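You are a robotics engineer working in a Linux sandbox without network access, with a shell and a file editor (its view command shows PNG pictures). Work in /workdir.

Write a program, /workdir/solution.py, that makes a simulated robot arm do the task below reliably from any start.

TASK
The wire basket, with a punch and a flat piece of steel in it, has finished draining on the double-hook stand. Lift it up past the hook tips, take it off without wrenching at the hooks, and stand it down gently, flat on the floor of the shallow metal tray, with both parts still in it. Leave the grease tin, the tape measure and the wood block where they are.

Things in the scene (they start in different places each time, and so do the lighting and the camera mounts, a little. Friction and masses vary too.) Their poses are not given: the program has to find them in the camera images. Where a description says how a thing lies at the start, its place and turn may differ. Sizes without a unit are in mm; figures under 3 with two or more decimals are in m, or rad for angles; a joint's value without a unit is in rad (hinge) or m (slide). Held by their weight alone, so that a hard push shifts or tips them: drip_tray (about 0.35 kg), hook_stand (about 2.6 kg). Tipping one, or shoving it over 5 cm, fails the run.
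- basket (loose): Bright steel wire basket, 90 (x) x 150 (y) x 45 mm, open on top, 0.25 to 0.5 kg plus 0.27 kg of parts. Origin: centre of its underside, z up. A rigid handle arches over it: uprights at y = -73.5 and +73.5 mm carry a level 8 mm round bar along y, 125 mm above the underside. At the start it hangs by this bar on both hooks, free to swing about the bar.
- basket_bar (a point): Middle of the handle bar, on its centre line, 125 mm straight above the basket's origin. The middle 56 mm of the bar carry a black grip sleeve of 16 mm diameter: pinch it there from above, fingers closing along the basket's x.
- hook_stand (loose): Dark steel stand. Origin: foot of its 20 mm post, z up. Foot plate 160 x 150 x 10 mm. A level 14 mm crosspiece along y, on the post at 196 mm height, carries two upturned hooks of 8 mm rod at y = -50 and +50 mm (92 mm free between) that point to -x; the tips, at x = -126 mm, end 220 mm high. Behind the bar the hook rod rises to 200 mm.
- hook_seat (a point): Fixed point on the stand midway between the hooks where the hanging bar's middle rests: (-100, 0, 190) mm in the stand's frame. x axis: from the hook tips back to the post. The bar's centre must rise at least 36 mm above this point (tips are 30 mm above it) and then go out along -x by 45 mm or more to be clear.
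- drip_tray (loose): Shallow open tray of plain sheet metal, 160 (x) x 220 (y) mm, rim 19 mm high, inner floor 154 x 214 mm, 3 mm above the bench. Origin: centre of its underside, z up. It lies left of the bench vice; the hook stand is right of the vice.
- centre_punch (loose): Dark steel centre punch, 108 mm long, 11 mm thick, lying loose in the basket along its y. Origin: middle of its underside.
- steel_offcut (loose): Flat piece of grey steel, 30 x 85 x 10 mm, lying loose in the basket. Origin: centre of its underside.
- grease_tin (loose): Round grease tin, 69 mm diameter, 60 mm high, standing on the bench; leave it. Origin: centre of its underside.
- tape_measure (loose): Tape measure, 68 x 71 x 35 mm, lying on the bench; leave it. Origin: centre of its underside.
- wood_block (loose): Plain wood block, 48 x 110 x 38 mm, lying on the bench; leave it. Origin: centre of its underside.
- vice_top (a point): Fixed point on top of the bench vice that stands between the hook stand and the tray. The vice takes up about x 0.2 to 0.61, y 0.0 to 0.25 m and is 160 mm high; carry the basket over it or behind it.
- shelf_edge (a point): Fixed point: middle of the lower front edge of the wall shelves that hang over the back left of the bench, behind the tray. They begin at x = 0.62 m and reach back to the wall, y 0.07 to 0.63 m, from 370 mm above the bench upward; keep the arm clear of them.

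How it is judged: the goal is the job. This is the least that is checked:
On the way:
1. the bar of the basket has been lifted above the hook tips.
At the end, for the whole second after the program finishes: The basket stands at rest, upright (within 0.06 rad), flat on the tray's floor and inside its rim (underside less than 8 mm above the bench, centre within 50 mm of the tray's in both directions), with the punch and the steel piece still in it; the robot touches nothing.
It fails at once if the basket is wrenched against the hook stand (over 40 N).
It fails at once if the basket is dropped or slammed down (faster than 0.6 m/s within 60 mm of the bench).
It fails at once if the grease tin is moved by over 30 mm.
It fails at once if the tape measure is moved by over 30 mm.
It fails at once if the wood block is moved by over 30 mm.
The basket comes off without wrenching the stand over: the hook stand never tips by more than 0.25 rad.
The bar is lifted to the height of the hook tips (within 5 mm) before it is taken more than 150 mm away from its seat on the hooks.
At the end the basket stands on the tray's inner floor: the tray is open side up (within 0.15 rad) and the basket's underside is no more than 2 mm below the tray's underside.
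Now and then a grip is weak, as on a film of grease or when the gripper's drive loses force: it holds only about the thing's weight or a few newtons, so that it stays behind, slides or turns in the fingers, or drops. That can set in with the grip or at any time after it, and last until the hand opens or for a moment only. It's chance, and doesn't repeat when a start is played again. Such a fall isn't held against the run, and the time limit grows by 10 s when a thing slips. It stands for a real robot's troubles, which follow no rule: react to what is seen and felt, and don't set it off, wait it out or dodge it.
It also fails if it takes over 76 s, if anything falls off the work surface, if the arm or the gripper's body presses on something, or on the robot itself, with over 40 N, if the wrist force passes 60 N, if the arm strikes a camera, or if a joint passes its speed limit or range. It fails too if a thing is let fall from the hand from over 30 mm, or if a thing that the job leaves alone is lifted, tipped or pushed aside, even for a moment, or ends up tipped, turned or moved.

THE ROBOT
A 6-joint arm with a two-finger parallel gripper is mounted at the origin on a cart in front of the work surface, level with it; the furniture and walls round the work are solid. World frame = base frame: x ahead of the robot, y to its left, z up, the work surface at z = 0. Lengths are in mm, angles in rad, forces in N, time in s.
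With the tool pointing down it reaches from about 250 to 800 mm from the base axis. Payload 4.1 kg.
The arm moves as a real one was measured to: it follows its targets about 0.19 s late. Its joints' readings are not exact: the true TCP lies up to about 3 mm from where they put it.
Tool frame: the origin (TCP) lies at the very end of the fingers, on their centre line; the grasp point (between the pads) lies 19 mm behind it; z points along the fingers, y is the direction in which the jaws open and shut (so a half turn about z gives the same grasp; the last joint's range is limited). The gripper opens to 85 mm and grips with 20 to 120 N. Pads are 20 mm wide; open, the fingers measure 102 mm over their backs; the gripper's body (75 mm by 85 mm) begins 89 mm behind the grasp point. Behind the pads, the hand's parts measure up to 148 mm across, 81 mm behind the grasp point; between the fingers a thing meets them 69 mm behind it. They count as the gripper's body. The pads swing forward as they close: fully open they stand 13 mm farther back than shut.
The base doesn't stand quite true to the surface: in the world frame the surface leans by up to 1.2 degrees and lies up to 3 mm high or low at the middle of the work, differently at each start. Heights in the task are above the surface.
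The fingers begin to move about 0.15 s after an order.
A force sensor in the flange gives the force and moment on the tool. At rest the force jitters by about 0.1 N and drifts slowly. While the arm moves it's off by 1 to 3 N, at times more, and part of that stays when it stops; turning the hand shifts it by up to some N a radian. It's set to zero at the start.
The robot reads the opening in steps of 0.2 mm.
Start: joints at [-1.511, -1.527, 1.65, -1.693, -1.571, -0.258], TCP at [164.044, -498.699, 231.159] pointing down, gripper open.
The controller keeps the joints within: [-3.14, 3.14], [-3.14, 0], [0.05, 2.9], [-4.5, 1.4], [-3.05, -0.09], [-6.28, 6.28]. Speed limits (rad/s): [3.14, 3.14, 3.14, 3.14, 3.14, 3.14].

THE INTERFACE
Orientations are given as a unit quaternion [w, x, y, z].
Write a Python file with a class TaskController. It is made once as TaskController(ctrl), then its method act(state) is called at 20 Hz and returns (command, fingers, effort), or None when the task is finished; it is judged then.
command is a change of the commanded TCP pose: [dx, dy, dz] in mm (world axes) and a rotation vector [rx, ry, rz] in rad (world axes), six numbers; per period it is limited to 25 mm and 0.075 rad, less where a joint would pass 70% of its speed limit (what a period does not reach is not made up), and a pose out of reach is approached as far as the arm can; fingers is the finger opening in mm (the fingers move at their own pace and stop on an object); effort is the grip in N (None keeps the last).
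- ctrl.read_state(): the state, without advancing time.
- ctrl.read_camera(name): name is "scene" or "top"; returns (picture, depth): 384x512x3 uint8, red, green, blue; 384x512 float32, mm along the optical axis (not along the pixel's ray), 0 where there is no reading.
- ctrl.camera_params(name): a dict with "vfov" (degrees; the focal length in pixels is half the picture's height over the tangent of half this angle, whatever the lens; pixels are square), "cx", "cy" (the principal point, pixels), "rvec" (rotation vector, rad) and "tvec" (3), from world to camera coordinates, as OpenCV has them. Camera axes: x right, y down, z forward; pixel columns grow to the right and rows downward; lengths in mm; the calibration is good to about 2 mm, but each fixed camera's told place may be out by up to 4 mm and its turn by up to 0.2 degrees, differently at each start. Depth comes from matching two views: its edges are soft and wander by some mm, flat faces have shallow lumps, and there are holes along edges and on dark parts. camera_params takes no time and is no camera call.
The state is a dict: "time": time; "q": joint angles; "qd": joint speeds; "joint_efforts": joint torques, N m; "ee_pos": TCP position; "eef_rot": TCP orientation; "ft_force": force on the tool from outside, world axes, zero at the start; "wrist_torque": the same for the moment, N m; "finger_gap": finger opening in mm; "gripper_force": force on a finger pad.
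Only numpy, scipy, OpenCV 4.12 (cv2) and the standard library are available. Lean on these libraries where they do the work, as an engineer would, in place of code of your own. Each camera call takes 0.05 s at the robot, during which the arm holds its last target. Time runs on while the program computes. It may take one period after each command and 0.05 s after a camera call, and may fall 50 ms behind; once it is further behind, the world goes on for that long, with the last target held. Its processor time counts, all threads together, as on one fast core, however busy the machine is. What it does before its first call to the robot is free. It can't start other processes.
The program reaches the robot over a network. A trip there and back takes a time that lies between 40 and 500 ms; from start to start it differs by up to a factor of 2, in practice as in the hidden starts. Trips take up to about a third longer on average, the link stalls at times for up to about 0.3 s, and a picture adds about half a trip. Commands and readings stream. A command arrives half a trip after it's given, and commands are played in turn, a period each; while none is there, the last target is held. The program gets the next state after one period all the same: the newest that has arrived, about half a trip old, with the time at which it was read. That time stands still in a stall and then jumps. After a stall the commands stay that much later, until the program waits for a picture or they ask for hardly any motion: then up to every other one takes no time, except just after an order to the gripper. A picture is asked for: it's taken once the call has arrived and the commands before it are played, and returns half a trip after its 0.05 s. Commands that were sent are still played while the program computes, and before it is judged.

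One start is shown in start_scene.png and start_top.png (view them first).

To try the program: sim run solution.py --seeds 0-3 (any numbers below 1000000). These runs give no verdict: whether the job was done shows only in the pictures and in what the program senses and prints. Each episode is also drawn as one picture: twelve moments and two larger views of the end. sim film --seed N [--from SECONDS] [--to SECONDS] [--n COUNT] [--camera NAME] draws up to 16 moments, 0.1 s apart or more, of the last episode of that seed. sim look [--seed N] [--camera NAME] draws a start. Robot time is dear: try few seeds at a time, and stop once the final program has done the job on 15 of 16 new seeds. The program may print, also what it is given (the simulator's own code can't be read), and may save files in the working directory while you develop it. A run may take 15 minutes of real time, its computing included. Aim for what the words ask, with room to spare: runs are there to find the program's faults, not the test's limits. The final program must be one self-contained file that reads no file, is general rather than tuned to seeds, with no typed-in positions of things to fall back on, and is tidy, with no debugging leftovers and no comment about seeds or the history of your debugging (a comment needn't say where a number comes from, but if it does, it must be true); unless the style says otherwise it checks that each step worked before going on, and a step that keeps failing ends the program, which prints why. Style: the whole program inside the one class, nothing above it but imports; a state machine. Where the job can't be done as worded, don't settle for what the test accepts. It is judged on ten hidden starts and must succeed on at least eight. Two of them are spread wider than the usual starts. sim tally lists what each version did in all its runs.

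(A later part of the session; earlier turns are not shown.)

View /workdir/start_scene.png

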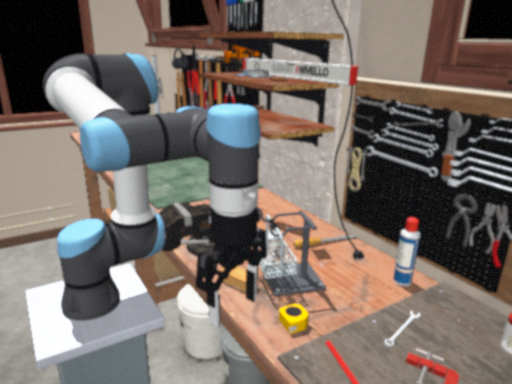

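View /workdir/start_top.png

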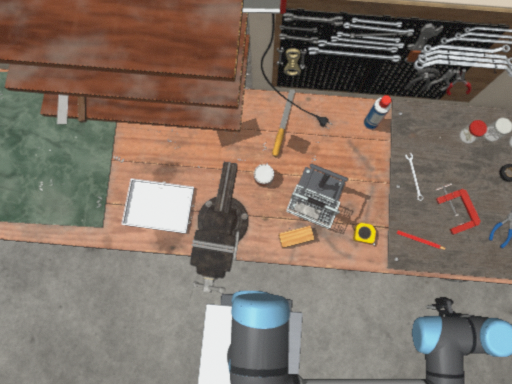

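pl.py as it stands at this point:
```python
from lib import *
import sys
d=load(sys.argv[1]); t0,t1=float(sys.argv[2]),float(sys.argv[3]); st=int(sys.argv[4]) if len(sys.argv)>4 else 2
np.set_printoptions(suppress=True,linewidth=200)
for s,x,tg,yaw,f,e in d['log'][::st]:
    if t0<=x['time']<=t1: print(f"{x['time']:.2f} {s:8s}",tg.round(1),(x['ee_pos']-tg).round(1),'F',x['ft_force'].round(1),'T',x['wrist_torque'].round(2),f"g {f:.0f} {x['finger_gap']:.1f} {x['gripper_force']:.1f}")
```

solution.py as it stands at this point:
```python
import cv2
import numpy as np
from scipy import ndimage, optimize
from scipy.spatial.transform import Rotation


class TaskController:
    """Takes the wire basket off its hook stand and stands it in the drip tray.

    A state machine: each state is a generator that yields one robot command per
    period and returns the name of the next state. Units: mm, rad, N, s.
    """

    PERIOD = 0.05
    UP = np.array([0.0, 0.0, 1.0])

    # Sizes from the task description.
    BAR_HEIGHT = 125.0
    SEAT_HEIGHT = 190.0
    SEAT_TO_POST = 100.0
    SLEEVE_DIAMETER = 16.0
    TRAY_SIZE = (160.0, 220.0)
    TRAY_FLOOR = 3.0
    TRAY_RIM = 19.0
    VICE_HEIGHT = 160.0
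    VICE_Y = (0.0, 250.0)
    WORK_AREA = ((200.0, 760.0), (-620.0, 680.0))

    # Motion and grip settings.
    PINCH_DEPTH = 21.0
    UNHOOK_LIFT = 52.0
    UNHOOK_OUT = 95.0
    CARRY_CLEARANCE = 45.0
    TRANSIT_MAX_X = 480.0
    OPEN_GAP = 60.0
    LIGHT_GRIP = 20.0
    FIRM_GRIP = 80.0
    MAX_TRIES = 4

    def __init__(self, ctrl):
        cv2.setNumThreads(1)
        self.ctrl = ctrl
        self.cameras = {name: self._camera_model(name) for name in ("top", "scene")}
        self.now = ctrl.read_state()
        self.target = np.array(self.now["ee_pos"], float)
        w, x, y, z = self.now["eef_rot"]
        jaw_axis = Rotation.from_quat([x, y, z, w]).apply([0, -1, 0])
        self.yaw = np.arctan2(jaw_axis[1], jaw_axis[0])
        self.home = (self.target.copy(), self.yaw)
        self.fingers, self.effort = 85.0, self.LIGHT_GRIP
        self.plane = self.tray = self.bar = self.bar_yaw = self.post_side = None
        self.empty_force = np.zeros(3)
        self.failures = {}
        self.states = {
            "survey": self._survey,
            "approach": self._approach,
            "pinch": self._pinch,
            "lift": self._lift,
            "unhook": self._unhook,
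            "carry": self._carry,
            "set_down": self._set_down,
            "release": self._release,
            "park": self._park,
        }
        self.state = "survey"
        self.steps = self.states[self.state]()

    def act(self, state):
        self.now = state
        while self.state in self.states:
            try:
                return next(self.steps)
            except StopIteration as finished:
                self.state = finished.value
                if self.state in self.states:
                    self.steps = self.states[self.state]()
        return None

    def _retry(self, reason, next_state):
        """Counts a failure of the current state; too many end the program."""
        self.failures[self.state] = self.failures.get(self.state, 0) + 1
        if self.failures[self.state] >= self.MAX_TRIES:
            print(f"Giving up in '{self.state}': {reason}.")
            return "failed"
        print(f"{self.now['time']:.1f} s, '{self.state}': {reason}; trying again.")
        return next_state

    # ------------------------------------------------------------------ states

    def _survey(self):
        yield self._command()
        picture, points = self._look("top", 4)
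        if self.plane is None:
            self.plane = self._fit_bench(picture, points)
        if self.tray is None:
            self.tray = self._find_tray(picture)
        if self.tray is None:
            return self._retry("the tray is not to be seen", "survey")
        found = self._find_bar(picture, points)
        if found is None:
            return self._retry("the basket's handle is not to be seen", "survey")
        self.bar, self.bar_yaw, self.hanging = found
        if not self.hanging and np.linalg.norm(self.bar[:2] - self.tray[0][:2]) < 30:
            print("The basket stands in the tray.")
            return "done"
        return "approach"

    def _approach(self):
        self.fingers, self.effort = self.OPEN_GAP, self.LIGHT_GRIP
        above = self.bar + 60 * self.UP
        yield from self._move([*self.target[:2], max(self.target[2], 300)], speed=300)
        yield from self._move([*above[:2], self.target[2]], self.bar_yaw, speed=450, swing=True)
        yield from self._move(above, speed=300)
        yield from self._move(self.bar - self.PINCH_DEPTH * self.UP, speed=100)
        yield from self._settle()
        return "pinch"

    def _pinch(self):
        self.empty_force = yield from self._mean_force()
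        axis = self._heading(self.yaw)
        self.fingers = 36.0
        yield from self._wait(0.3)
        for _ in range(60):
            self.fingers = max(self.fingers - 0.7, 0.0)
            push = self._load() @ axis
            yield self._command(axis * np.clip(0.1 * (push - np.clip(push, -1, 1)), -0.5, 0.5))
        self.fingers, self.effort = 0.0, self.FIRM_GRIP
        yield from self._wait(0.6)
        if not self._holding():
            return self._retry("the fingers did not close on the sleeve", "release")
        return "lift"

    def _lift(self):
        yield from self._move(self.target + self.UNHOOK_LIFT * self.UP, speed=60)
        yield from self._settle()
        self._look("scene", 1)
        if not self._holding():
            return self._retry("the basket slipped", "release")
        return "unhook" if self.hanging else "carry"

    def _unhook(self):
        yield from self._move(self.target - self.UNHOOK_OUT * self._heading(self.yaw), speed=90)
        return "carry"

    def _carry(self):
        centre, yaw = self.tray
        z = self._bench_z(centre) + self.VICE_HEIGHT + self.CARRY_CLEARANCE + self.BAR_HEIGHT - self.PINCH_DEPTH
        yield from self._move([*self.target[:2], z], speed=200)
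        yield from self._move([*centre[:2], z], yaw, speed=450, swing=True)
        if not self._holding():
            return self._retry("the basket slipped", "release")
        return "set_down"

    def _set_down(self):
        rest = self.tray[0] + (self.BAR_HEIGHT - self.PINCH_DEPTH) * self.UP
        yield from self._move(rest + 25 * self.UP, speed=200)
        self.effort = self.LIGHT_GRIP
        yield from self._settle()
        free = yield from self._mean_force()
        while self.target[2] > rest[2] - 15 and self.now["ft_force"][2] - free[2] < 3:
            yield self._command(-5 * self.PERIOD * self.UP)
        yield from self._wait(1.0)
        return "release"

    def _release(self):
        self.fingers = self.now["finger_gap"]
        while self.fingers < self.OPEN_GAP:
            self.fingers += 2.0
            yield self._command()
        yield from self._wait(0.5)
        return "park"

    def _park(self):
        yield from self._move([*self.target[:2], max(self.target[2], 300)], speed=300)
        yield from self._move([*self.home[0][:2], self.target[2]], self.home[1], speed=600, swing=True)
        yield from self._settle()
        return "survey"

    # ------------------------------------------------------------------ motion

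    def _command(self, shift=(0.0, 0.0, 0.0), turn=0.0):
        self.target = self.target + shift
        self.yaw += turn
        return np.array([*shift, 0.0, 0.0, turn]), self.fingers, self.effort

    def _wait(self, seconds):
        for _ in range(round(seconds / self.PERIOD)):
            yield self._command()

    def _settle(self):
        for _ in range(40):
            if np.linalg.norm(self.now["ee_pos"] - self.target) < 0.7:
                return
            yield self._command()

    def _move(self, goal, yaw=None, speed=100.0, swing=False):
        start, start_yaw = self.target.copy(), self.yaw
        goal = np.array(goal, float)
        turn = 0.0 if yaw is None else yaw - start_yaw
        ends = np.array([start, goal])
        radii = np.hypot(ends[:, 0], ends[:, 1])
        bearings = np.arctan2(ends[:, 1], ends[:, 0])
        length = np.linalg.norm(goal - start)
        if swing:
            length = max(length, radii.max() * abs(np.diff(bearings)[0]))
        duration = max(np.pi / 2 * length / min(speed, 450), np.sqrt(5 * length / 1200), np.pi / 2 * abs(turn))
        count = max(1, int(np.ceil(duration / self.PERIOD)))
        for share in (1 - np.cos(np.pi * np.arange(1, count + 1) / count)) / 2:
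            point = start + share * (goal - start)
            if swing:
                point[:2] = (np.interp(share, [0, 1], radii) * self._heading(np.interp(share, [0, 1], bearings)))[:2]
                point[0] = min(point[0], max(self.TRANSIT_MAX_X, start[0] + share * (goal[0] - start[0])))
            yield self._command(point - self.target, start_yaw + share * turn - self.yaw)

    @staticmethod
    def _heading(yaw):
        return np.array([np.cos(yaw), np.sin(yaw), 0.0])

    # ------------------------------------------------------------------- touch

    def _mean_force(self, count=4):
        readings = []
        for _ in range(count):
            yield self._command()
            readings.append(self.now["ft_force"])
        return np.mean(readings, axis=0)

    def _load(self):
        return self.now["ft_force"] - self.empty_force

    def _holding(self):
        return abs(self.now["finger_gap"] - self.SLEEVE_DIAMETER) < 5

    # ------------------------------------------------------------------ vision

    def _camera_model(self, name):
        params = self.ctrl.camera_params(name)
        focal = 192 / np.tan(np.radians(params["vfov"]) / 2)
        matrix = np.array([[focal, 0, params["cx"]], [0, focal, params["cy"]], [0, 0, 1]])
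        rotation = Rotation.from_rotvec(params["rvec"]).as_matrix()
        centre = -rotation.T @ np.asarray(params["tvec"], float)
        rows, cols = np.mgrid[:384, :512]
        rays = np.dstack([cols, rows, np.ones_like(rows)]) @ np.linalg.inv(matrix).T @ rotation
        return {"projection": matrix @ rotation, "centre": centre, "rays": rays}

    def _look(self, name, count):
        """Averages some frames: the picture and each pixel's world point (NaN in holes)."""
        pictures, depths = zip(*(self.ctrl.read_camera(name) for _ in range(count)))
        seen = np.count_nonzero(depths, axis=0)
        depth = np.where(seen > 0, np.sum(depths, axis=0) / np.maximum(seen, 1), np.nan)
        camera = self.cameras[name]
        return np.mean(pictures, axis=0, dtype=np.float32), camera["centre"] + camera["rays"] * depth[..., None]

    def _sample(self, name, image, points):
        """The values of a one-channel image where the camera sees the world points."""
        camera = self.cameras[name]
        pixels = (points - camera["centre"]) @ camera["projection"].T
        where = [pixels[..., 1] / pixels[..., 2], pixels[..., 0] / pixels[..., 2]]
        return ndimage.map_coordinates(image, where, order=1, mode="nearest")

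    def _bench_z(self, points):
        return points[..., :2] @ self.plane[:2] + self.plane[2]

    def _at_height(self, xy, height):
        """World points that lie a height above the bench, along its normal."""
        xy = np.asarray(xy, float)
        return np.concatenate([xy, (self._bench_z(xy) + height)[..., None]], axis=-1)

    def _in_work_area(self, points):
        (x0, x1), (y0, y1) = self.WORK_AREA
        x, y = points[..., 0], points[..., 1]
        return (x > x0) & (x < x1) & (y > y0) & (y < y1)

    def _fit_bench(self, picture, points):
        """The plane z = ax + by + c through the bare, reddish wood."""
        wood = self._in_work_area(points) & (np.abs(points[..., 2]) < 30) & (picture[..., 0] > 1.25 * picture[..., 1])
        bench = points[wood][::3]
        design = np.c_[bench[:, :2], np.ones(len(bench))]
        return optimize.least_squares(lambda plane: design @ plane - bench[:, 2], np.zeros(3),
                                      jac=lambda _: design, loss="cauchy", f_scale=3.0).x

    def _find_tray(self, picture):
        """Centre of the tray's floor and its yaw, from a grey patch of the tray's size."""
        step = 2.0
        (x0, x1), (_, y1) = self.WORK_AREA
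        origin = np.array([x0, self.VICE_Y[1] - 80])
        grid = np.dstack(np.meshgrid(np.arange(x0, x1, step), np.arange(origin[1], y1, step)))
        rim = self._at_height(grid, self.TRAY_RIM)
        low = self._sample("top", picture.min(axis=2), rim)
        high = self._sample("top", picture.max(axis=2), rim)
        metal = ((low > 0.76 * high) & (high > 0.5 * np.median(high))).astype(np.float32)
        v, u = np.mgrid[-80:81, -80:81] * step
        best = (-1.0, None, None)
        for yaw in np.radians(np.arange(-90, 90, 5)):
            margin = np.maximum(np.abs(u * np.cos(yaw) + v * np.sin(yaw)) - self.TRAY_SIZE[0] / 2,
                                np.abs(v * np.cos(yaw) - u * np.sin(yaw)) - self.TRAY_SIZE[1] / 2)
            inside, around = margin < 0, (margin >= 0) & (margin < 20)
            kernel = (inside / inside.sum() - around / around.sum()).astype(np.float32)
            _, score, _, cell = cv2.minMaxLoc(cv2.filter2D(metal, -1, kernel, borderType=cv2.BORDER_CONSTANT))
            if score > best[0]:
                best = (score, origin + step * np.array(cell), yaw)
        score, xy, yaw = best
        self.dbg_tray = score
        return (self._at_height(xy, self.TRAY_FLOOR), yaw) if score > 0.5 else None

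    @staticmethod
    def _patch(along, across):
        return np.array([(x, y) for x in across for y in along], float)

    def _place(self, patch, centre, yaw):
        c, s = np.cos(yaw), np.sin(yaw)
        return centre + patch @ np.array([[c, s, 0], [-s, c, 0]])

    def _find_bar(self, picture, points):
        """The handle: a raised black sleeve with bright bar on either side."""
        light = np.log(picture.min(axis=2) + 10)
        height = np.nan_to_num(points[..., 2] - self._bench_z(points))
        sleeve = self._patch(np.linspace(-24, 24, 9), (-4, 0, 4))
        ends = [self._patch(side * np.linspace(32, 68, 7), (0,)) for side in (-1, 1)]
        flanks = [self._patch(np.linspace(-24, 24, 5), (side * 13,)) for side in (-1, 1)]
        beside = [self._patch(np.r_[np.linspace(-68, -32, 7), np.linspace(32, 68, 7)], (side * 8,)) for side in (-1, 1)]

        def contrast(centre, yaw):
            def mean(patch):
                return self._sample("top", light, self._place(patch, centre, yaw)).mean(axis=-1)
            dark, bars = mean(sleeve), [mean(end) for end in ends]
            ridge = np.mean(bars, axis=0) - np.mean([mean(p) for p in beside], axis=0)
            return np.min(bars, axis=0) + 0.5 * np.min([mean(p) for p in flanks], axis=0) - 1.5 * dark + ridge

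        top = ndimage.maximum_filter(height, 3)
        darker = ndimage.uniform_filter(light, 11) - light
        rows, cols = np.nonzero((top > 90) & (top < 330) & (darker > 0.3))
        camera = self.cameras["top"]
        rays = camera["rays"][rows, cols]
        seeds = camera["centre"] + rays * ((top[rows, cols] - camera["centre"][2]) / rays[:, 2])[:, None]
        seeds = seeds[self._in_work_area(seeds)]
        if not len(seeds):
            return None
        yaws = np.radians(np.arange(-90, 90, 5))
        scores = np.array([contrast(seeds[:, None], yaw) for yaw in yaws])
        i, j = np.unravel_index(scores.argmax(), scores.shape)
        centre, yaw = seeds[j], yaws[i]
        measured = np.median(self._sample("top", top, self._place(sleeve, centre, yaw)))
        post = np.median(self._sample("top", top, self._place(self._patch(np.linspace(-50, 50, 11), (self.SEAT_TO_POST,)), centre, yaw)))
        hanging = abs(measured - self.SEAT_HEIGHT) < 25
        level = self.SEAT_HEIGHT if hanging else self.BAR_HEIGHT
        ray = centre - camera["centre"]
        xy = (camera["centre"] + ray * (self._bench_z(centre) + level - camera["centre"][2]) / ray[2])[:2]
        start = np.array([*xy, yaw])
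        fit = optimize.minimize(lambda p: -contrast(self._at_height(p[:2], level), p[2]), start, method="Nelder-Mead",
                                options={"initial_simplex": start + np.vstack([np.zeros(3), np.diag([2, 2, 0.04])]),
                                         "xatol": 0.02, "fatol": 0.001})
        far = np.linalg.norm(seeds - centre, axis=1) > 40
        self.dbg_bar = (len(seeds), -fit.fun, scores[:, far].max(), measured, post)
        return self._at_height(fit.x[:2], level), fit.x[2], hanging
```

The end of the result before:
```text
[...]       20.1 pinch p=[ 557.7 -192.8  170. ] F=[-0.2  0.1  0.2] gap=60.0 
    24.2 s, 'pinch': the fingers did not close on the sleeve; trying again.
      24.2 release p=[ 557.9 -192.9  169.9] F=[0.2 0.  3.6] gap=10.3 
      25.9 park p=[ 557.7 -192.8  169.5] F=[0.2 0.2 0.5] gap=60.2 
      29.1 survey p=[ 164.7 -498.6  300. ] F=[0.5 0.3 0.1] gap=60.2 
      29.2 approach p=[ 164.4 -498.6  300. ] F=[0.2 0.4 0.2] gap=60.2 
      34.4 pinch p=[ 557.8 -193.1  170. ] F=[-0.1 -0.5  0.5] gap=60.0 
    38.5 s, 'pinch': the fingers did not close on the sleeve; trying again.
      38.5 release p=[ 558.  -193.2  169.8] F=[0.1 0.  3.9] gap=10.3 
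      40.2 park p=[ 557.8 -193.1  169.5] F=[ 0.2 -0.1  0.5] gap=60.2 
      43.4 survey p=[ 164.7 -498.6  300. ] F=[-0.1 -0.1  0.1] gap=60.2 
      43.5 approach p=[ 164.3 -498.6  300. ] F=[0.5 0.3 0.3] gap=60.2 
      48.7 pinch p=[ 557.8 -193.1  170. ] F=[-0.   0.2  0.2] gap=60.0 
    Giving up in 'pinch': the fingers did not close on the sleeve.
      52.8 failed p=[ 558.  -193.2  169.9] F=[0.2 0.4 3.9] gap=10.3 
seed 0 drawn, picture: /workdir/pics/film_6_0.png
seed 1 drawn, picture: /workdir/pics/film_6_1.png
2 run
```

```bash
cd /workdir; python3 pl.py r552440 3 11.5 2; python3 pl.py r552440 33 37.5 3; sim film --seed 0 --from 5 --to 10 --n 4
```

View /workdir/pics/film_6_0.png

```text
3.03 approach [ 521.1 -250.2  300. ] [-55.2 -71.9  -0.1] F [ 4.8 -2.8  1.8] T [-0.02 -0.18 -0.01] g 60 60.0 0.0
3.14 approach [ 527.2 -243.2  300. ] [-42.9 -52.4   0. ] F [ 4.1 -1.8  0.1] T [-0.04 -0.15 -0.01] g 60 60.0 0.0
3.24 approach [ 528.  -242.4  298.8] [-27.3 -32.7   1.3] F [ 5.2 -2.4  0.3] T [-0.02 -0.21 -0.01] g 60 60.0 0.0
3.33 approach [ 528.  -242.4  289.6] [-15.1 -18.2  10.5] F [ 5.4 -2.5 -0.7] T [ 0.02 -0.23  0.01] g 60 60.0 0.0
3.43 approach [ 528.  -242.4  274.8] [-6.5 -7.8 25.2] F [ 4.9 -2.   0.6] T [ 0.   -0.25  0.  ] g 60 60.0 0.0
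3.52 approach [ 528.  -242.4  260. ] [-2.8 -3.5 39. ] F [ 5.  -2.   0.1] T [-0.04 -0.21 -0.01] g 60 60.0 0.0
3.63 approach [ 528.  -242.4  250.9] [-0.7 -1.2 41.4] F [ 4.2 -2.9 -0.4] T [-0.09 -0.17 -0.  ] g 60 60.0 0.0
3.74 approach [ 528.  -242.4  249.3] [-0.1 -0.5 30.7] F [ 4.5 -3.   0.2] T [-0.07 -0.18  0.  ] g 60 60.0 0.0
3.84 approach [ 528.  -242.4  247. ] [ 0.1 -0.2 20. ] F [ 5.2 -2.5  0.1] T [-0.1  -0.17 -0.  ] g 60 60.0 0.0
3.92 approach [ 528.  -242.4  242.5] [ 0.  -0.1 16. ] F [ 4.4 -2.3 -0.9] T [-0.1  -0.15  0.01] g 60 60.0 0.0
4.03 approach [ 528.  -242.4  236. ] [-0.  -0.  16.7] F [ 4.5 -2.   0.1] T [-0.08 -0.17  0.01] g 60 60.0 0.0
4.12 approach [ 528.  -242.4  227.9] [ 0.  -0.  21.1] F [ 4.8 -3.2  0.1] T [-0.1  -0.16  0.  ] g 60 60.0 0.0
4.23 approach [ 528.  -242.4  218.8] [ 0.1 -0.  25.7] F [ 5.  -3.1  0.6] T [-0.09 -0.16  0.01] g 60 60.0 0.0
4.33 approach [ 528.  -242.4  209.1] [ 0.1 -0.1 29.8] F [ 4.3 -2.6  0.3] T [-0.09 -0.16  0.  ] g 60 60.0 0.0
4.43 approach [ 528.  -242.4  199.4] [ 0.1 -0.1 32.4] F [ 4.3 -2.3  0.3] T [-0.08 -0.18  0.01] g 60 60.0 0.0
4.53 approach [ 528.  -242.4  190.3] [ 0.1 -0.1 33.1] F [ 5.1 -2.  -0.1] T [-0.1  -0.17  0.01] g 60 60.0 0.0
4.63 approach [ 528.  -242.4  182.3] [ 0.1 -0.1 32. ] F [ 5.2 -2.3  0.1] T [-0.09 -0.16 -0.01] g 60 60.0 0.0
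4.72 approach [ 528.  -242.4  175.8] [ 0.1 -0.1 29.8] F [ 5.  -2.6  0.2] T [-0.09 -0.17  0.01] g 60 60.0 0.0
4.84 approach [ 528.  -242.4  171.3] [ 0.1 -0.1 23.6] F [ 4.7 -2.7  0.2] T [-0.09 -0.17  0.  ] g 60 60.0 0.0
4.94 approach [ 528.  -242.4  168.9] [ 0.1 -0.  17.6] F [ 5.3 -2.4  0.5] T [-0.07 -0.16 -0.01] g 60 60.0 0.0
5.04 approach [ 528.  -242.4  168.6] [ 0.  -0.  10.9] F [ 4.6 -3.2 -0.2] T [-0.09 -0.17  0.01] g 60 60.0 0.0
5.12 approach [ 528.  -242.4  168.6] [-0.  -0.   6.4] F [ 3.7 -2.8 -0.5] T [-0.09 -0.16  0.  ] g 60 60.0 0.0
5.22 approach [ 528.  -242.4  168.6] [ 0.  -0.   2.8] F [ 5.  -3.1  0.1] T [-0.1  -0.17 -0.  ] g 60 60.0 0.0
5.34 approach [ 528.  -242.4  168.6] [0.  0.  0.9] F [ 4.8 -2.7  0.2] T [-0.08 -0.17  0.01] g 60 60.0 0.0
5.43 pinch    [ 528.  -242.4  168.6] [0.  0.  0.4] F [ 4.7 -2.5 -0. ] T [-0.1  -0.17  0.  ] g 60 60.0 0.0
5.53 pinch    [ 528.  -242.4  168.6] [0.  0.  0.1] F [ 4.8 -2.8 -0. ] T [-0.1  -0.18  0.02] g 60 60.0 0.0
5.64 pinch    [ 528.  -242.4  168.6] [0.  0.  0.1] F [ 4.8 -2.6  0.1] T [-0.09 -0.17 -0.  ] g 36 60.0 0.0
5.74 pinch    [ 528.  -242.4  168.6] [ 0. -0.  0.] F [ 5.  -2.6  0.3] T [-0.08 -0.16  0.01] g 36 60.0 0.0
5.83 pinch    [ 528.  -242.4  168.6] [-0.  0. -0.] F [ 4.8 -2.7  0.1] T [-0.09 -0.16  0.01] g 36 60.0 0.0
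5.94 pinch    [ 528.  -242.4  168.6] [ 0. -0.  0.] F [ 4.8 -2.6 -0.1] T [-0.11 -0.18  0.01] g 35 49.0 0.0
6.03 pinch    [ 528.  -242.4  168.6] [-0. -0.  0.] F [ 4.9 -2.7  0.1] T [-0.1  -0.16  0.01] g 33 36.5 0.0
6.13 pinch    [ 528.  -242.4  168.6] [ 0. -0.  0.] F [ 4.7 -2.7  0.2] T [-0.09 -0.17  0.01] g 32 35.9 0.0
6.24 pinch    [ 528.  -242.4  168.6] [ 0. -0.  0.] F [ 4.6 -2.3 -0. ] T [-0.11 -0.17  0.  ] g 30 34.6 0.0
6.34 pinch    [ 528.  -242.4  168.6] [-0. -0.  0.] F [ 4.9 -2.7  0. ] T [-0.09 -0.17  0.  ] g 29 33.2 0.0
6.43 pinch    [ 528.  -242.4  168.6] [-0. -0.  0.] F [ 4.7 -2.7  0.2] T [-0.1  -0.17  0.01] g 28 31.9 0.0
6.53 pinch    [ 528.  -242.4  168.6] [ 0. -0. -0.] F [ 4.7 -2.6 -0. ] T [-0.09 -0.17 -0.  ] g 26 30.6 0.0
6.63 pinch    [ 528.  -242.4  168.6] [-0. -0.  0.] F [ 4.7 -2.5  0.3] T [-0.1  -0.18  0.01] g 25 29.1 0.0
6.72 pinch    [ 528.  -242.4  168.6] [ 0. -0.  0.] F [ 5.  -2.8  0.3] T [-0.1  -0.18  0.01] g 23 27.7 0.0
6.83 pinch    [ 528.  -242.4  168.6] [ 0. -0.  0.] F [ 4.5 -2.5  0.3] T [-0.1  -0.17  0.  ] g 22 26.4 0.0
6.93 pinch    [ 528.  -242.4  168.6] [-0. -0.  0.] F [ 4.8 -2.6  0.3] T [-0.09 -0.18  0.02] g 21 24.9 0.0
7.03 pinch    [ 528.  -242.4  168.6] [ 0. -0.  0.] F [ 4.9 -2.9  0.1] T [-0.1  -0.17  0.01] g 19 23.6 0.0
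7.12 pinch    [ 527.9 -242.3  168.6] [ 0. -0.  0.] F [ 3.5 -2.4  1. ] T [0.02 0.15 0.01] g 18 22.2 0.5
7.22 pinch    [ 527.9 -242.3  168.6] [ 0.1 -0.   0. ] F [ 3.6 -2.1  1. ] T [0.02 0.14 0.01] g 16 20.9 0.5
7.34 pinch    [ 527.9 -242.3  168.6] [ 0.1 -0.   0. ] F [ 4.5 -2.6  0.3] T [-0.06 -0.07  0.01] g 15 19.2 0.1
7.44 pinch    [ 527.9 -242.3  168.6] [ 0. -0.  0.] F [ 4.3 -2.5  0.3] T [-0.06 -0.09  0.  ] g 14 17.9 0.1
7.53 pinch    [ 527.9 -242.3  168.6] [-0. -0. -0.] F [ 3.9 -2.2  0.5] T [0.01 0.11 0.01] g 12 16.7 0.5
7.64 pinch    [ 527.9 -242.3  168.6] [ 0.1 -0.   0.1] F [ 5.6 -2.7  0.6] T [-0.15 -0.32  0.  ] g 11 15.2 9.2
7.72 pinch    [ 527.9 -242.3  168.6] [ 0.1 -0.1  0.1] F [ 5.2 -2.8  1.1] T [-0.13 -0.29 -0.  ] g 9 14.4 20.4
7.83 pinch    [ 527.9 -242.3  168.6] [ 0.1 -0.1  0.1] F [ 5.3 -2.7  1.2] T [-0.13 -0.29 -0.  ] g 8 14.4 20.4
7.94 pinch    [ 527.9 -242.3  168.6] [ 0.1 -0.1  0.1] F [ 5.4 -2.5  1.1] T [-0.13 -0.28 -0.01] g 7 14.4 20.4
8.03 pinch    [ 527.9 -242.3  168.6] [ 0.1 -0.1  0.1] F [ 5.4 -2.8  1.1] T [-0.12 -0.28  0.  ] g 5 14.4 20.4
8.13 pinch    [ 527.9 -242.3  168.6] [ 0.1 -0.1  0.1] F [ 5.6 -2.7  0.7] T [-0.12 -0.28 -0.  ] g 4 14.4 20.4
8.22 pinch    [ 527.9 -242.3  168.6] [ 0.1 -0.1  0.1] F [ 5.3 -2.7  1.2] T [-0.12 -0.29  0.  ] g 2 14.4 20.4
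8.33 pinch    [ 527.9 -242.3  168.6] [ 0.1 -0.   0.1] F [ 5.5 -2.9  0.9] T [-0.12 -0.27  0.  ] g 1 14.4 20.4
8.43 pinch    [ 527.9 -242.3  168.6] [ 0.1 -0.1  0.1] F [ 5.5 -2.7  0.9] T [-0.12 -0.27  0.02] g 0 14.4 20.4
8.53 pinch    [ 527.9 -242.3  168.6] [ 0.1 -0.   0.1] F [ 5.4 -2.5  1.1] T [-0.13 -0.28 -0.  ] g 0 14.4 20.4
8.63 pinch    [ 527.9 -242.3  168.6] [ 0.1 -0.1  0.1] F [ 5.5 -2.6  0.8] T [-0.12 -0.27 -0.  ] g 0 14.4 20.4
8.74 pinch    [ 527.9 -242.3  168.6] [ 0.1 -0.1  0.1] F [ 5.3 -2.8  1.1] T [-0.12 -0.26 -0.  ] g 0 14.4 20.4
8.83 pinch    [ 527.9 -242.3  168.6] [ 0.1 -0.   0.1] F [ 5.3 -2.7  1.1] T [-0.13 -0.27 -0.  ] g 0 14.4 20.4
8.93 pinch    [ 527.9 -242.3  168.6] [ 0.1 -0.   0.1] F [ 5.4 -2.7  1.2] T [-0.12 -0.27 -0.01] g 0 14.4 20.4
9.03 pinch    [ 527.9 -242.3  168.6] [ 0.1 -0.1  0.2] F [ 3.3 -1.1 10.8] T [0.42 0.37 0.  ] g 0 10.6 80.1
9.13 pinch    [ 527.9 -242.3  168.6] [ 0.2 -0.1  0.4] F [ 4.7 -2.3  3.8] T [-0.01 -0.11  0.03] g 0 10.5 85.1
9.22 pinch    [ 527.9 -242.3  168.6] [ 0.2 -0.1  0.4] F [ 4.7 -2.6  3.6] T [-0.01 -0.12  0.03] g 0 10.5 85.1
9.33 pinch    [ 527.9 -242.3  168.6] [ 0.2 -0.1  0.4] F [ 4.7 -2.2  3.7] T [ 0.   -0.11  0.03] g 0 10.5 85.1
9.43 pinch    [ 527.9 -242.3  168.6] [ 0.1 -0.1  0.4] F [ 4.9 -2.6  3.7] T [-0.01 -0.12  0.03] g 0 10.5 85.1
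9.54 release  [ 527.9 -242.3  168.6] [ 0.2 -0.1  0.4] F [ 4.8 -2.3  3.7] T [-0.02 -0.1   0.02] g 14 10.5 85.1
9.63 release  [ 527.9 -242.3  168.6] [ 0.2 -0.1  0.4] F [ 4.8 -2.2  3.6] T [-0.01 -0.11  0.02] g 18 10.5 85.1
9.73 release  [ 527.9 -242.3  168.6] [ 0.2 -0.1  0.4] F [ 4.7 -2.2  3.7] T [-0.01 -0.1   0.03] g 22 10.5 85.1
9.82 release  [ 527.9 -242.3  168.6] [ 0.1 -0.1  0.3] F [ 5.6 -2.9  1.8] T [-0.14 -0.32  0.01] g 26 12.5 50.6
9.92 release  [ 527.9 -242.3  168.6] [ 0.1 -0.   0. ] F [ 4.8 -2.5  0. ] T [-0.09 -0.17  0.01] g 30 16.3 0.0
10.03 release  [ 527.9 -242.3  168.6] [ 0.  0. -0.] F [ 5.  -2.7  0.1] T [-0.12 -0.17  0.  ] g 34 20.9 0.0
10.12 release  [ 527.9 -242.3  168.6] [0. 0. 0.] F [ 5.  -2.6  0.1] T [-0.1  -0.18  0.01] g 38 24.3 0.0
10.23 release  [ 527.9 -242.3  168.6] [ 0.  0. -0.] F [ 4.9 -2.7  0.3] T [-0.1  -0.18  0.01] g 42 28.9 0.0
10.34 release  [ 527.9 -242.3  168.6] [ 0. -0.  0.] F [ 5.  -2.7  0.2] T [-0.1  -0.18 -0.01] g 46 33.6 0.0
10.43 release  [ 527.9 -242.3  168.6] [ 0. -0.  0.] F [ 5.  -2.9  0.2] T [-0.1  -0.17  0.01] g 50 36.9 0.0
10.53 release  [ 527.9 -242.3  168.6] [0. 0. 0.] F [ 5.  -2.6  0.2] T [-0.09 -0.17  0.  ] g 54 41.0 0.0
10.63 release  [ 527.9 -242.3  168.6] [ 0. -0.  0.] F [ 5.  -2.8  0.5] T [-0.09 -0.17 -0.  ] g 58 45.0 0.0
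10.74 release  [ 527.9 -242.3  168.6] [ 0. -0.  0.] F [ 5.  -2.9  0.3] T [-0.1  -0.17 -0.  ] g 60 49.6 0.0
10.82 release  [ 527.9 -242.3  168.6] [ 0. -0.  0.] F [ 4.9 -2.8  0.2] T [-0.11 -0.18  0.01] g 60 52.4 0.0
10.93 release  [ 527.9 -242.3  168.6] [-0. -0.  0.] F [ 4.9 -2.6  0.1] T [-0.1  -0.17  0.01] g 60 56.4 0.0
11.03 release  [ 527.9 -242.3  168.6] [-0. -0.  0.] F [ 4.9 -2.8  0.3] T [-0.08 -0.18  0.  ] g 60 60.4 0.0
11.13 release  [ 527.9 -242.3  168.6] [0. 0. 0.] F [ 5.1 -3.   0.1] T [-0.1  -0.17  0.  ] g 60 60.4 0.0
11.24 park     [ 527.9 -242.3  170.1] [-0.  -0.  -1.4] F [ 5.1 -2.7  0. ] T [-0.09 -0.18  0.01] g 60 60.4 0.0
11.33 park     [ 527.9 -242.3  181.2] [  0.    0.  -12.5] F [ 4.9 -2.7  0.3] T [-0.09 -0.17 -0.  ] g 60 60.4 0.0
11.43 park     [ 527.9 -242.3  201.5] [ -0.   -0.  -32.8] F [ 5.  -2.4  0.2] T [-0.1  -0.18  0.01] g 60 60.4 0.0
33.14 approach [ 535.  -244.3  168.6] [-0.   0.   0.8] F [ 5.2 -2.4  0.1] T [-0.08 -0.17  0.01] g 60 60.0 0.0
33.29 pinch    [ 535.  -244.3  168.6] [-0.  -0.   0.2] F [ 4.9 -2.5  0.5] T [-0.09 -0.17  0.01] g 60 60.0 0.0
33.44 pinch    [ 535.  -244.3  168.6] [ 0. -0.  0.] F [ 5.1 -2.4  0.6] T [-0.09 -0.18  0.  ] g 36 60.0 0.0
33.59 pinch    [ 535.  -244.3  168.6] [ 0. -0.  0.] F [ 5.1 -2.3  0.6] T [-0.09 -0.19  0.01] g 36 60.0 0.0
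33.74 pinch    [ 535.  -244.3  168.6] [ 0. -0.  0.] F [ 4.8 -2.7 -0. ] T [-0.09 -0.18  0.01] g 35 50.4 0.0
33.89 pinch    [ 535.  -244.3  168.6] [ 0. -0.  0.] F [ 5.1 -2.6  0.5] T [-0.1  -0.18  0.01] g 32 36.1 0.0
34.04 pinch    [ 535.  -244.3  168.6] [-0. -0. -0.] F [ 5.1 -2.6  0.4] T [-0.09 -0.18 -0.  ] g 30 34.8 0.0
34.18 pinch    [ 535.  -244.3  168.6] [0. 0. 0.] F [ 5.  -2.4  0.4] T [-0.09 -0.18  0.01] g 28 32.7 0.0
34.34 pinch    [ 535.  -244.3  168.6] [ 0. -0.  0.] F [ 5.3 -2.5  0.5] T [-0.1  -0.18  0.01] g 26 30.6 0.0
34.39 pinch    [ 535.  -244.3  168.6] [ 0. -0.  0.] F [ 4.9 -2.5  0.6] T [-0.08 -0.19  0.01] g 24 29.8 0.0
34.65 pinch    [ 535.  -244.3  168.6] [ 0. -0. -0.] F [ 5.  -2.7  0.6] T [-0.09 -0.19  0.  ] g 22 26.2 0.0
34.80 pinch    [ 535.  -244.3  168.6] [0. 0. 0.] F [ 4.9 -2.4  0.3] T [-0.1  -0.18  0.01] g 20 25.5 0.0
34.95 pinch    [ 535.  -244.3  168.6] [ 0. -0.  0.] F [ 5.1 -2.7  0.4] T [-0.1  -0.18  0.01] g 18 23.4 0.0
35.09 pinch    [ 534.9 -244.3  168.6] [-0.1  0.   0. ] F [ 3.9 -2.7  1.3] T [-0.05  0.2   0.03] g 16 21.5 0.6
35.23 pinch    [ 534.1 -244.   168.6] [ 0.5 -0.3 -0. ] F [-0.9 -0.5  3.5] T [0.5  1.59 0.06] g 14 19.4 3.2
35.38 pinch    [ 532.7 -243.5  168.6] [ 1.8 -0.6 -0.1] F [-1.4  0.   3.2] T [0.72 1.68 0.04] g 12 17.3 3.5
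35.54 pinch    [ 531.4 -243.   168.6] [ 3.  -1.1 -0. ] F [-0.  -0.8  3.2] T [0.53 1.25 0.08] g 9 15.2 9.7
35.69 pinch    [ 531.1 -242.9  168.6] [ 2.8 -1.   0.1] F [ 5.4 -3.   0.5] T [-0.12 -0.24  0.06] g 7 14.4 20.2
35.83 pinch    [ 531.1 -242.9  168.6] [ 1.8 -0.7  0.1] F [ 5.9 -3.  -0.2] T [-0.22 -0.5  -0.01] g 5 14.4 20.1
35.99 pinch    [ 531.2 -242.9  168.6] [ 0.5 -0.2  0. ] F [ 5.9 -3.3  0.2] T [-0.21 -0.46  0.  ] g 3 14.4 20.1
36.13 pinch    [ 531.3 -242.9  168.6] [ 0.1 -0.   0.1] F [ 6.1 -3.4  0.2] T [-0.22 -0.5  -0.  ] g 1 14.4 20.1
36.30 pinch    [ 531.4 -243.   168.6] [-0.1  0.   0. ] F [ 6.3 -3.2  0.2] T [-0.22 -0.5   0.  ] g 0 14.4 20.1
36.44 pinch    [ 531.5 -243.   168.6] [-0.2  0.1  0.1] F [ 6.1 -3.1  0.3] T [-0.19 -0.45  0.01] g 0 14.4 20.1
36.59 pinch    [ 531.5 -243.   168.6] [-0.2  0.1  0.1] F [ 5.6 -2.7  0.8] T [-0.11 -0.3   0.01] g 0 14.4 20.1
36.74 pinch    [ 531.5 -243.   168.6] [-0.1  0.1  0. ] F [ 4.6 -2.2  0.9] T [ 0.06 -0.07 -0.  ] g 0 14.4 20.1
36.89 pinch    [ 531.5 -243.   168.6] [-0.1  0.1  0.1] F [ 4.2 -2.   1.3] T [0.15 0.07 0.01] g 0 14.4 20.1
37.03 pinch    [ 531.5 -243.   168.6] [ 0.2 -0.   0.3] F [ 5.4 -2.4  2.8] T [ 0.01 -0.25 -0.08] g 0 10.5 85.0
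37.19 pinch    [ 531.5 -243.   168.6] [ 0.2 -0.1  0.3] F [ 5.4 -2.4  3.1] T [ 0.02 -0.24 -0.06] g 0 10.5 85.0
37.34 release  [ 531.5 -243.   168.6] [ 0.2 -0.1  0.3] F [ 5.2 -2.3  3.1] T [ 0.02 -0.23 -0.07] g 14 10.5 85.0
37.49 release  [ 531.5 -243.   168.6] [ 0.2 -0.1  0.3] F [ 5.1 -2.5  3. ] T [ 0.02 -0.23 -0.09] g 20 10.5 85.0
picture: /workdir/pics/part_0_0.png
```

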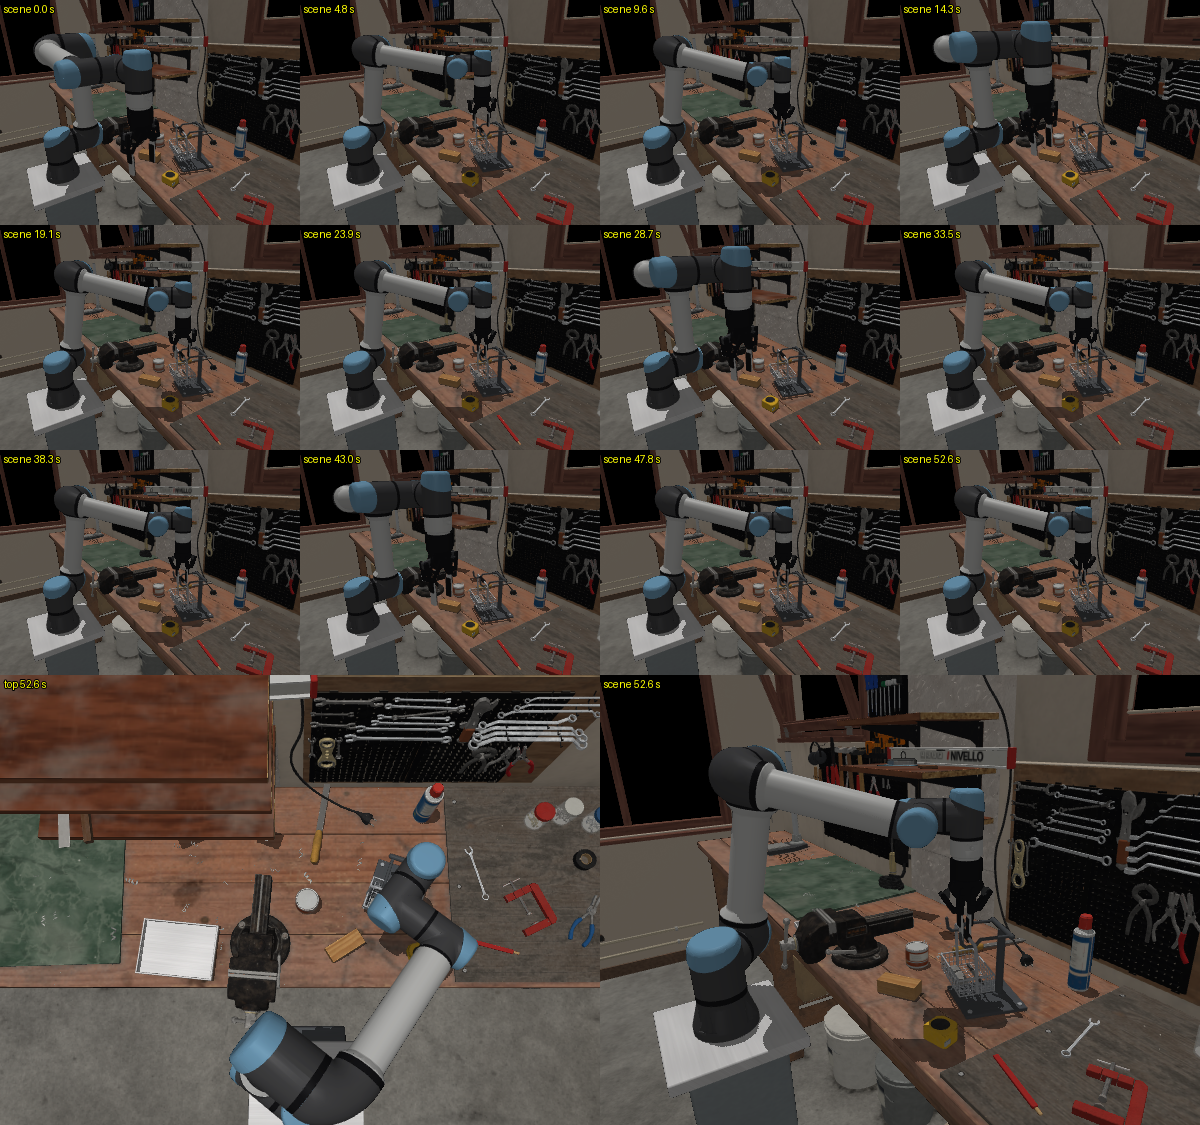

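```bash
cd /workdir; python3 - <<'E'
s=open('solution.py').read()
s=s.replace('return abs(self.now["finger_gap"] - self.SLEEVE_DIAMETER) < 5','return abs(self.now["finger_gap"] + 0.06 * self.now["gripper_force"] - self.SLEEVE_DIAMETER) < 4')
s=s.replace('''        self.empty_force = yield from self._mean_force()
''','''        self.empty_force = yield from self._mean_force()
        self._look("scene", 2)
''').replace('self._look("scene", 1)','self._look("scene", 2); self._look("top", 1)')
open('solution.py','w').write(s)
E
cat solution.py wrap.txt > dev.py; sim run dev.py --seeds 2-5
```

```text
seed 2: ran (35.26 s, 0.15 s of it while the program computed)
  peaks (forces smoothed over 0.04 s; joint_speed as a share of its limit): {'wrist_N': 9.44, 'joint_speed': 0.39}
  printed:
    log r534262
      0.0 survey p=[ 164.1 -498.7  231.1] F=[0. 0. 0.] gap=85.3 
      0.0 approach p=[ 164.1 -498.7  231.1] F=[0. 0. 0.] gap=85.3 
      5.8 pinch p=[ 566.4 -242.5  161.9] F=[-0.8 -1.4  0.6] gap=60.0 
      10.3 lift p=[ 566.2 -242.5  161.8] F=[-0.8 -0.9  2.7] gap=11.0 
      12.3 unhook p=[ 565.8 -242.3  212.9] F=[-0.6 -1.  -6.1] gap=11.0 
      14.7 carry p=[ 482.7 -217.   213.1] F=[-0.3 -0.8 -5.9] gap=11.0 
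      18.0 set_down p=[478.8 352.4 309.8] F=[-0.2 -0.2 -6. ] gap=11.0 
      25.4 release p=[460.7 396.  112.5] F=[ 1.7 -3.5  9.2] gap=11.0 
      27.2 park p=[460.  396.  111.6] F=[-0.3 -1.2  0.4] gap=61.0 
      33.0 survey p=[ 164.4 -498.6  300. ] F=[ 0.1  0.1 -0.2] gap=61.0 
    The basket stands in the tray.
      33.0 done p=[ 164.3 -498.6  300. ] F=[ 0.4 -0.4 -0.1] gap=61.0 
seed 3: ran (47.8 s, 0.23 s of it while the program computed)
  peaks (forces smoothed over 0.04 s; joint_speed as a share of its limit): {'wrist_N': 10.17, 'joint_speed': 0.31}
  printed:
    log r529981
      0.0 survey p=[ 164.1 -498.7  231.2] F=[0. 0. 0.] gap=85.3 
      0.0 approach p=[ 164.  -498.7  231.2] F=[ 0.1 -0.1 -0.1] gap=85.3 
      4.3 pinch p=[ 198.4 -587.4  103.3] F=[ 0.3 -0.2  0.2] gap=60.0 
    8.8 s, 'pinch': the fingers did not close on the sleeve; trying again.
      8.8 release p=[ 198.4 -587.5  102.6] F=[ 0.  -0.4  0.1] gap=0.0 
      10.7 park p=[ 198.3 -587.5  102.6] F=[ 0.  -0.3  0.1] gap=60.0 
      13.0 survey p=[ 164.2 -499.1  300.1] F=[ 0.1 -0.2 -0.6] gap=60.0 
      13.0 approach p=[ 164.1 -499.   300.1] F=[ 0.  -0.3 -0.4] gap=60.0 
      17.8 pinch p=[ 533.7 -314.8  175.4] F=[ 0.5 -0.6 -0. ] gap=60.0 
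      22.2 lift p=[ 533.9 -314.9  175.3] F=[0.3 0.2 3.7] gap=9.1 
      25.2 unhook p=[ 533.6 -314.6  226.3] F=[ 0.2 -0.3 -6.7] gap=9.1 
      27.4 carry p=[ 445.4 -319.7  226.4] F=[ 0.6 -0.1 -6.1] gap=9.1 
      31.0 set_down p=[518.1 369.6 315.7] F=[ 0.9  0.8 -5.5] gap=9.1 
      38.2 release p=[520.5 388.1 119.1] F=[ 2.2 -0.9  6.5] gap=9.1 
      40.0 park p=[520.  388.  118.4] F=[ 0.6 -0.2  0.1] gap=61.2 
      45.6 survey p=[ 164.7 -498.6  300. ] F=[ 0.3  0.1 -0.4] gap=61.2 
    The basket stands in the tray.
      45.7 done p=[ 164.4 -498.6  300. ] F=[ 0.  -0.3 -0.2] gap=61.2 
seed 4: ran (36.86 s, 0.27 s of it while the program computed)
  peaks (forces smoothed over 0.04 s; joint_speed as a share of its limit): {'wrist_N': 7.49, 'joint_speed': 0.4}
  printed:
    log r557913
      0.0 survey p=[ 164.1 -498.7  231.1] F=[0. 0. 0.] gap=85.3 
      0.0 approach p=[ 164.1 -498.7  231.1] F=[0. 0. 0.] gap=85.3 
      5.8 pinch p=[ 552.  -267.8  170.1] F=[-0.4  2.6  0.2] gap=60.0 
      10.3 lift p=[ 552.3 -267.9  169.9] F=[-0.6  2.9  3.5] gap=10.8 
      13.8 unhook p=[ 551.9 -267.7  220.8] F=[-0.4  2.5 -6.8] gap=10.8 
      16.2 carry p=[ 470.4 -242.9  221. ] F=[-1.7  2.7 -6.4] gap=10.8 
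      19.4 set_down p=[451.4 364.8 307.9] F=[-1.9  2.2 -7.1] gap=10.8 
      27.0 release p=[430.1 396.  109. ] F=[-1.9  0.4  6. ] gap=10.8 
      28.8 park p=[430.  396.  108.6] F=[-0.4  2.1  0.4] gap=60.8 
      34.4 survey p=[ 164.5 -498.6  300. ] F=[ 0.3 -0.1 -0.1] gap=60.8 
    The basket stands in the tray.
      34.5 done p=[ 164.4 -498.6  300. ] F=[ 0.3 -0.1 -0.5] gap=60.8 
seed 5: ran (36.29 s, 0.3 s of it while the program computed)
  peaks (forces smoothed over 0.04 s; joint_speed as a share of its limit): {'wrist_N': 8.83, 'joint_speed': 0.4}
  printed:
    log r544148
      0.0 survey p=[ 164.1 -498.7  231.2] F=[0. 0. 0.] gap=85.3 
      0.0 approach p=[ 164.  -498.7  231.1] F=[-0.2 -0.1 -0.1] gap=85.3 
      5.7 pinch p=[ 502.2 -208.2  155.4] F=[ 1.8 -0.4 -0.1] gap=60.0 
      10.2 lift p=[ 502.4 -208.3  155.3] F=[ 2.4 -0.1  3.2] gap=11.6 
      13.5 unhook p=[ 502.  -208.   206.4] F=[ 1.7  0.1 -7.2] gap=11.6 
      15.8 carry p=[ 419.3 -194.7  206.5] F=[ 2.4 -0.5 -6.6] gap=11.6 
      19.1 set_down p=[523.5 342.  304.2] F=[ 1.2  1.  -7.8] gap=11.6 
      26.5 release p=[530.5 382.  106.1] F=[ 2.8 -0.5  6.2] gap=11.6 
      28.3 park p=[530.  382.  105.4] F=[ 1.  -0.2  0.1] gap=61.6 
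      34.1 survey p=[ 164.3 -498.7  300. ] F=[0.6 0.2 0.5] gap=61.6 
    The basket stands in the tray.
      34.1 done p=[ 164.1 -498.7  300. ] F=[ 0.6 -0.   0.3] gap=61.6 
seed 2 drawn, picture: /workdir/pics/film_10_2.png
seed 3 drawn, picture: /workdir/pics/film_10_3.png
seed 4 drawn, picture: /workdir/pics/film_10_4.png
seed 5 drawn, picture: /workdir/pics/film_10_5.png
4 run
```

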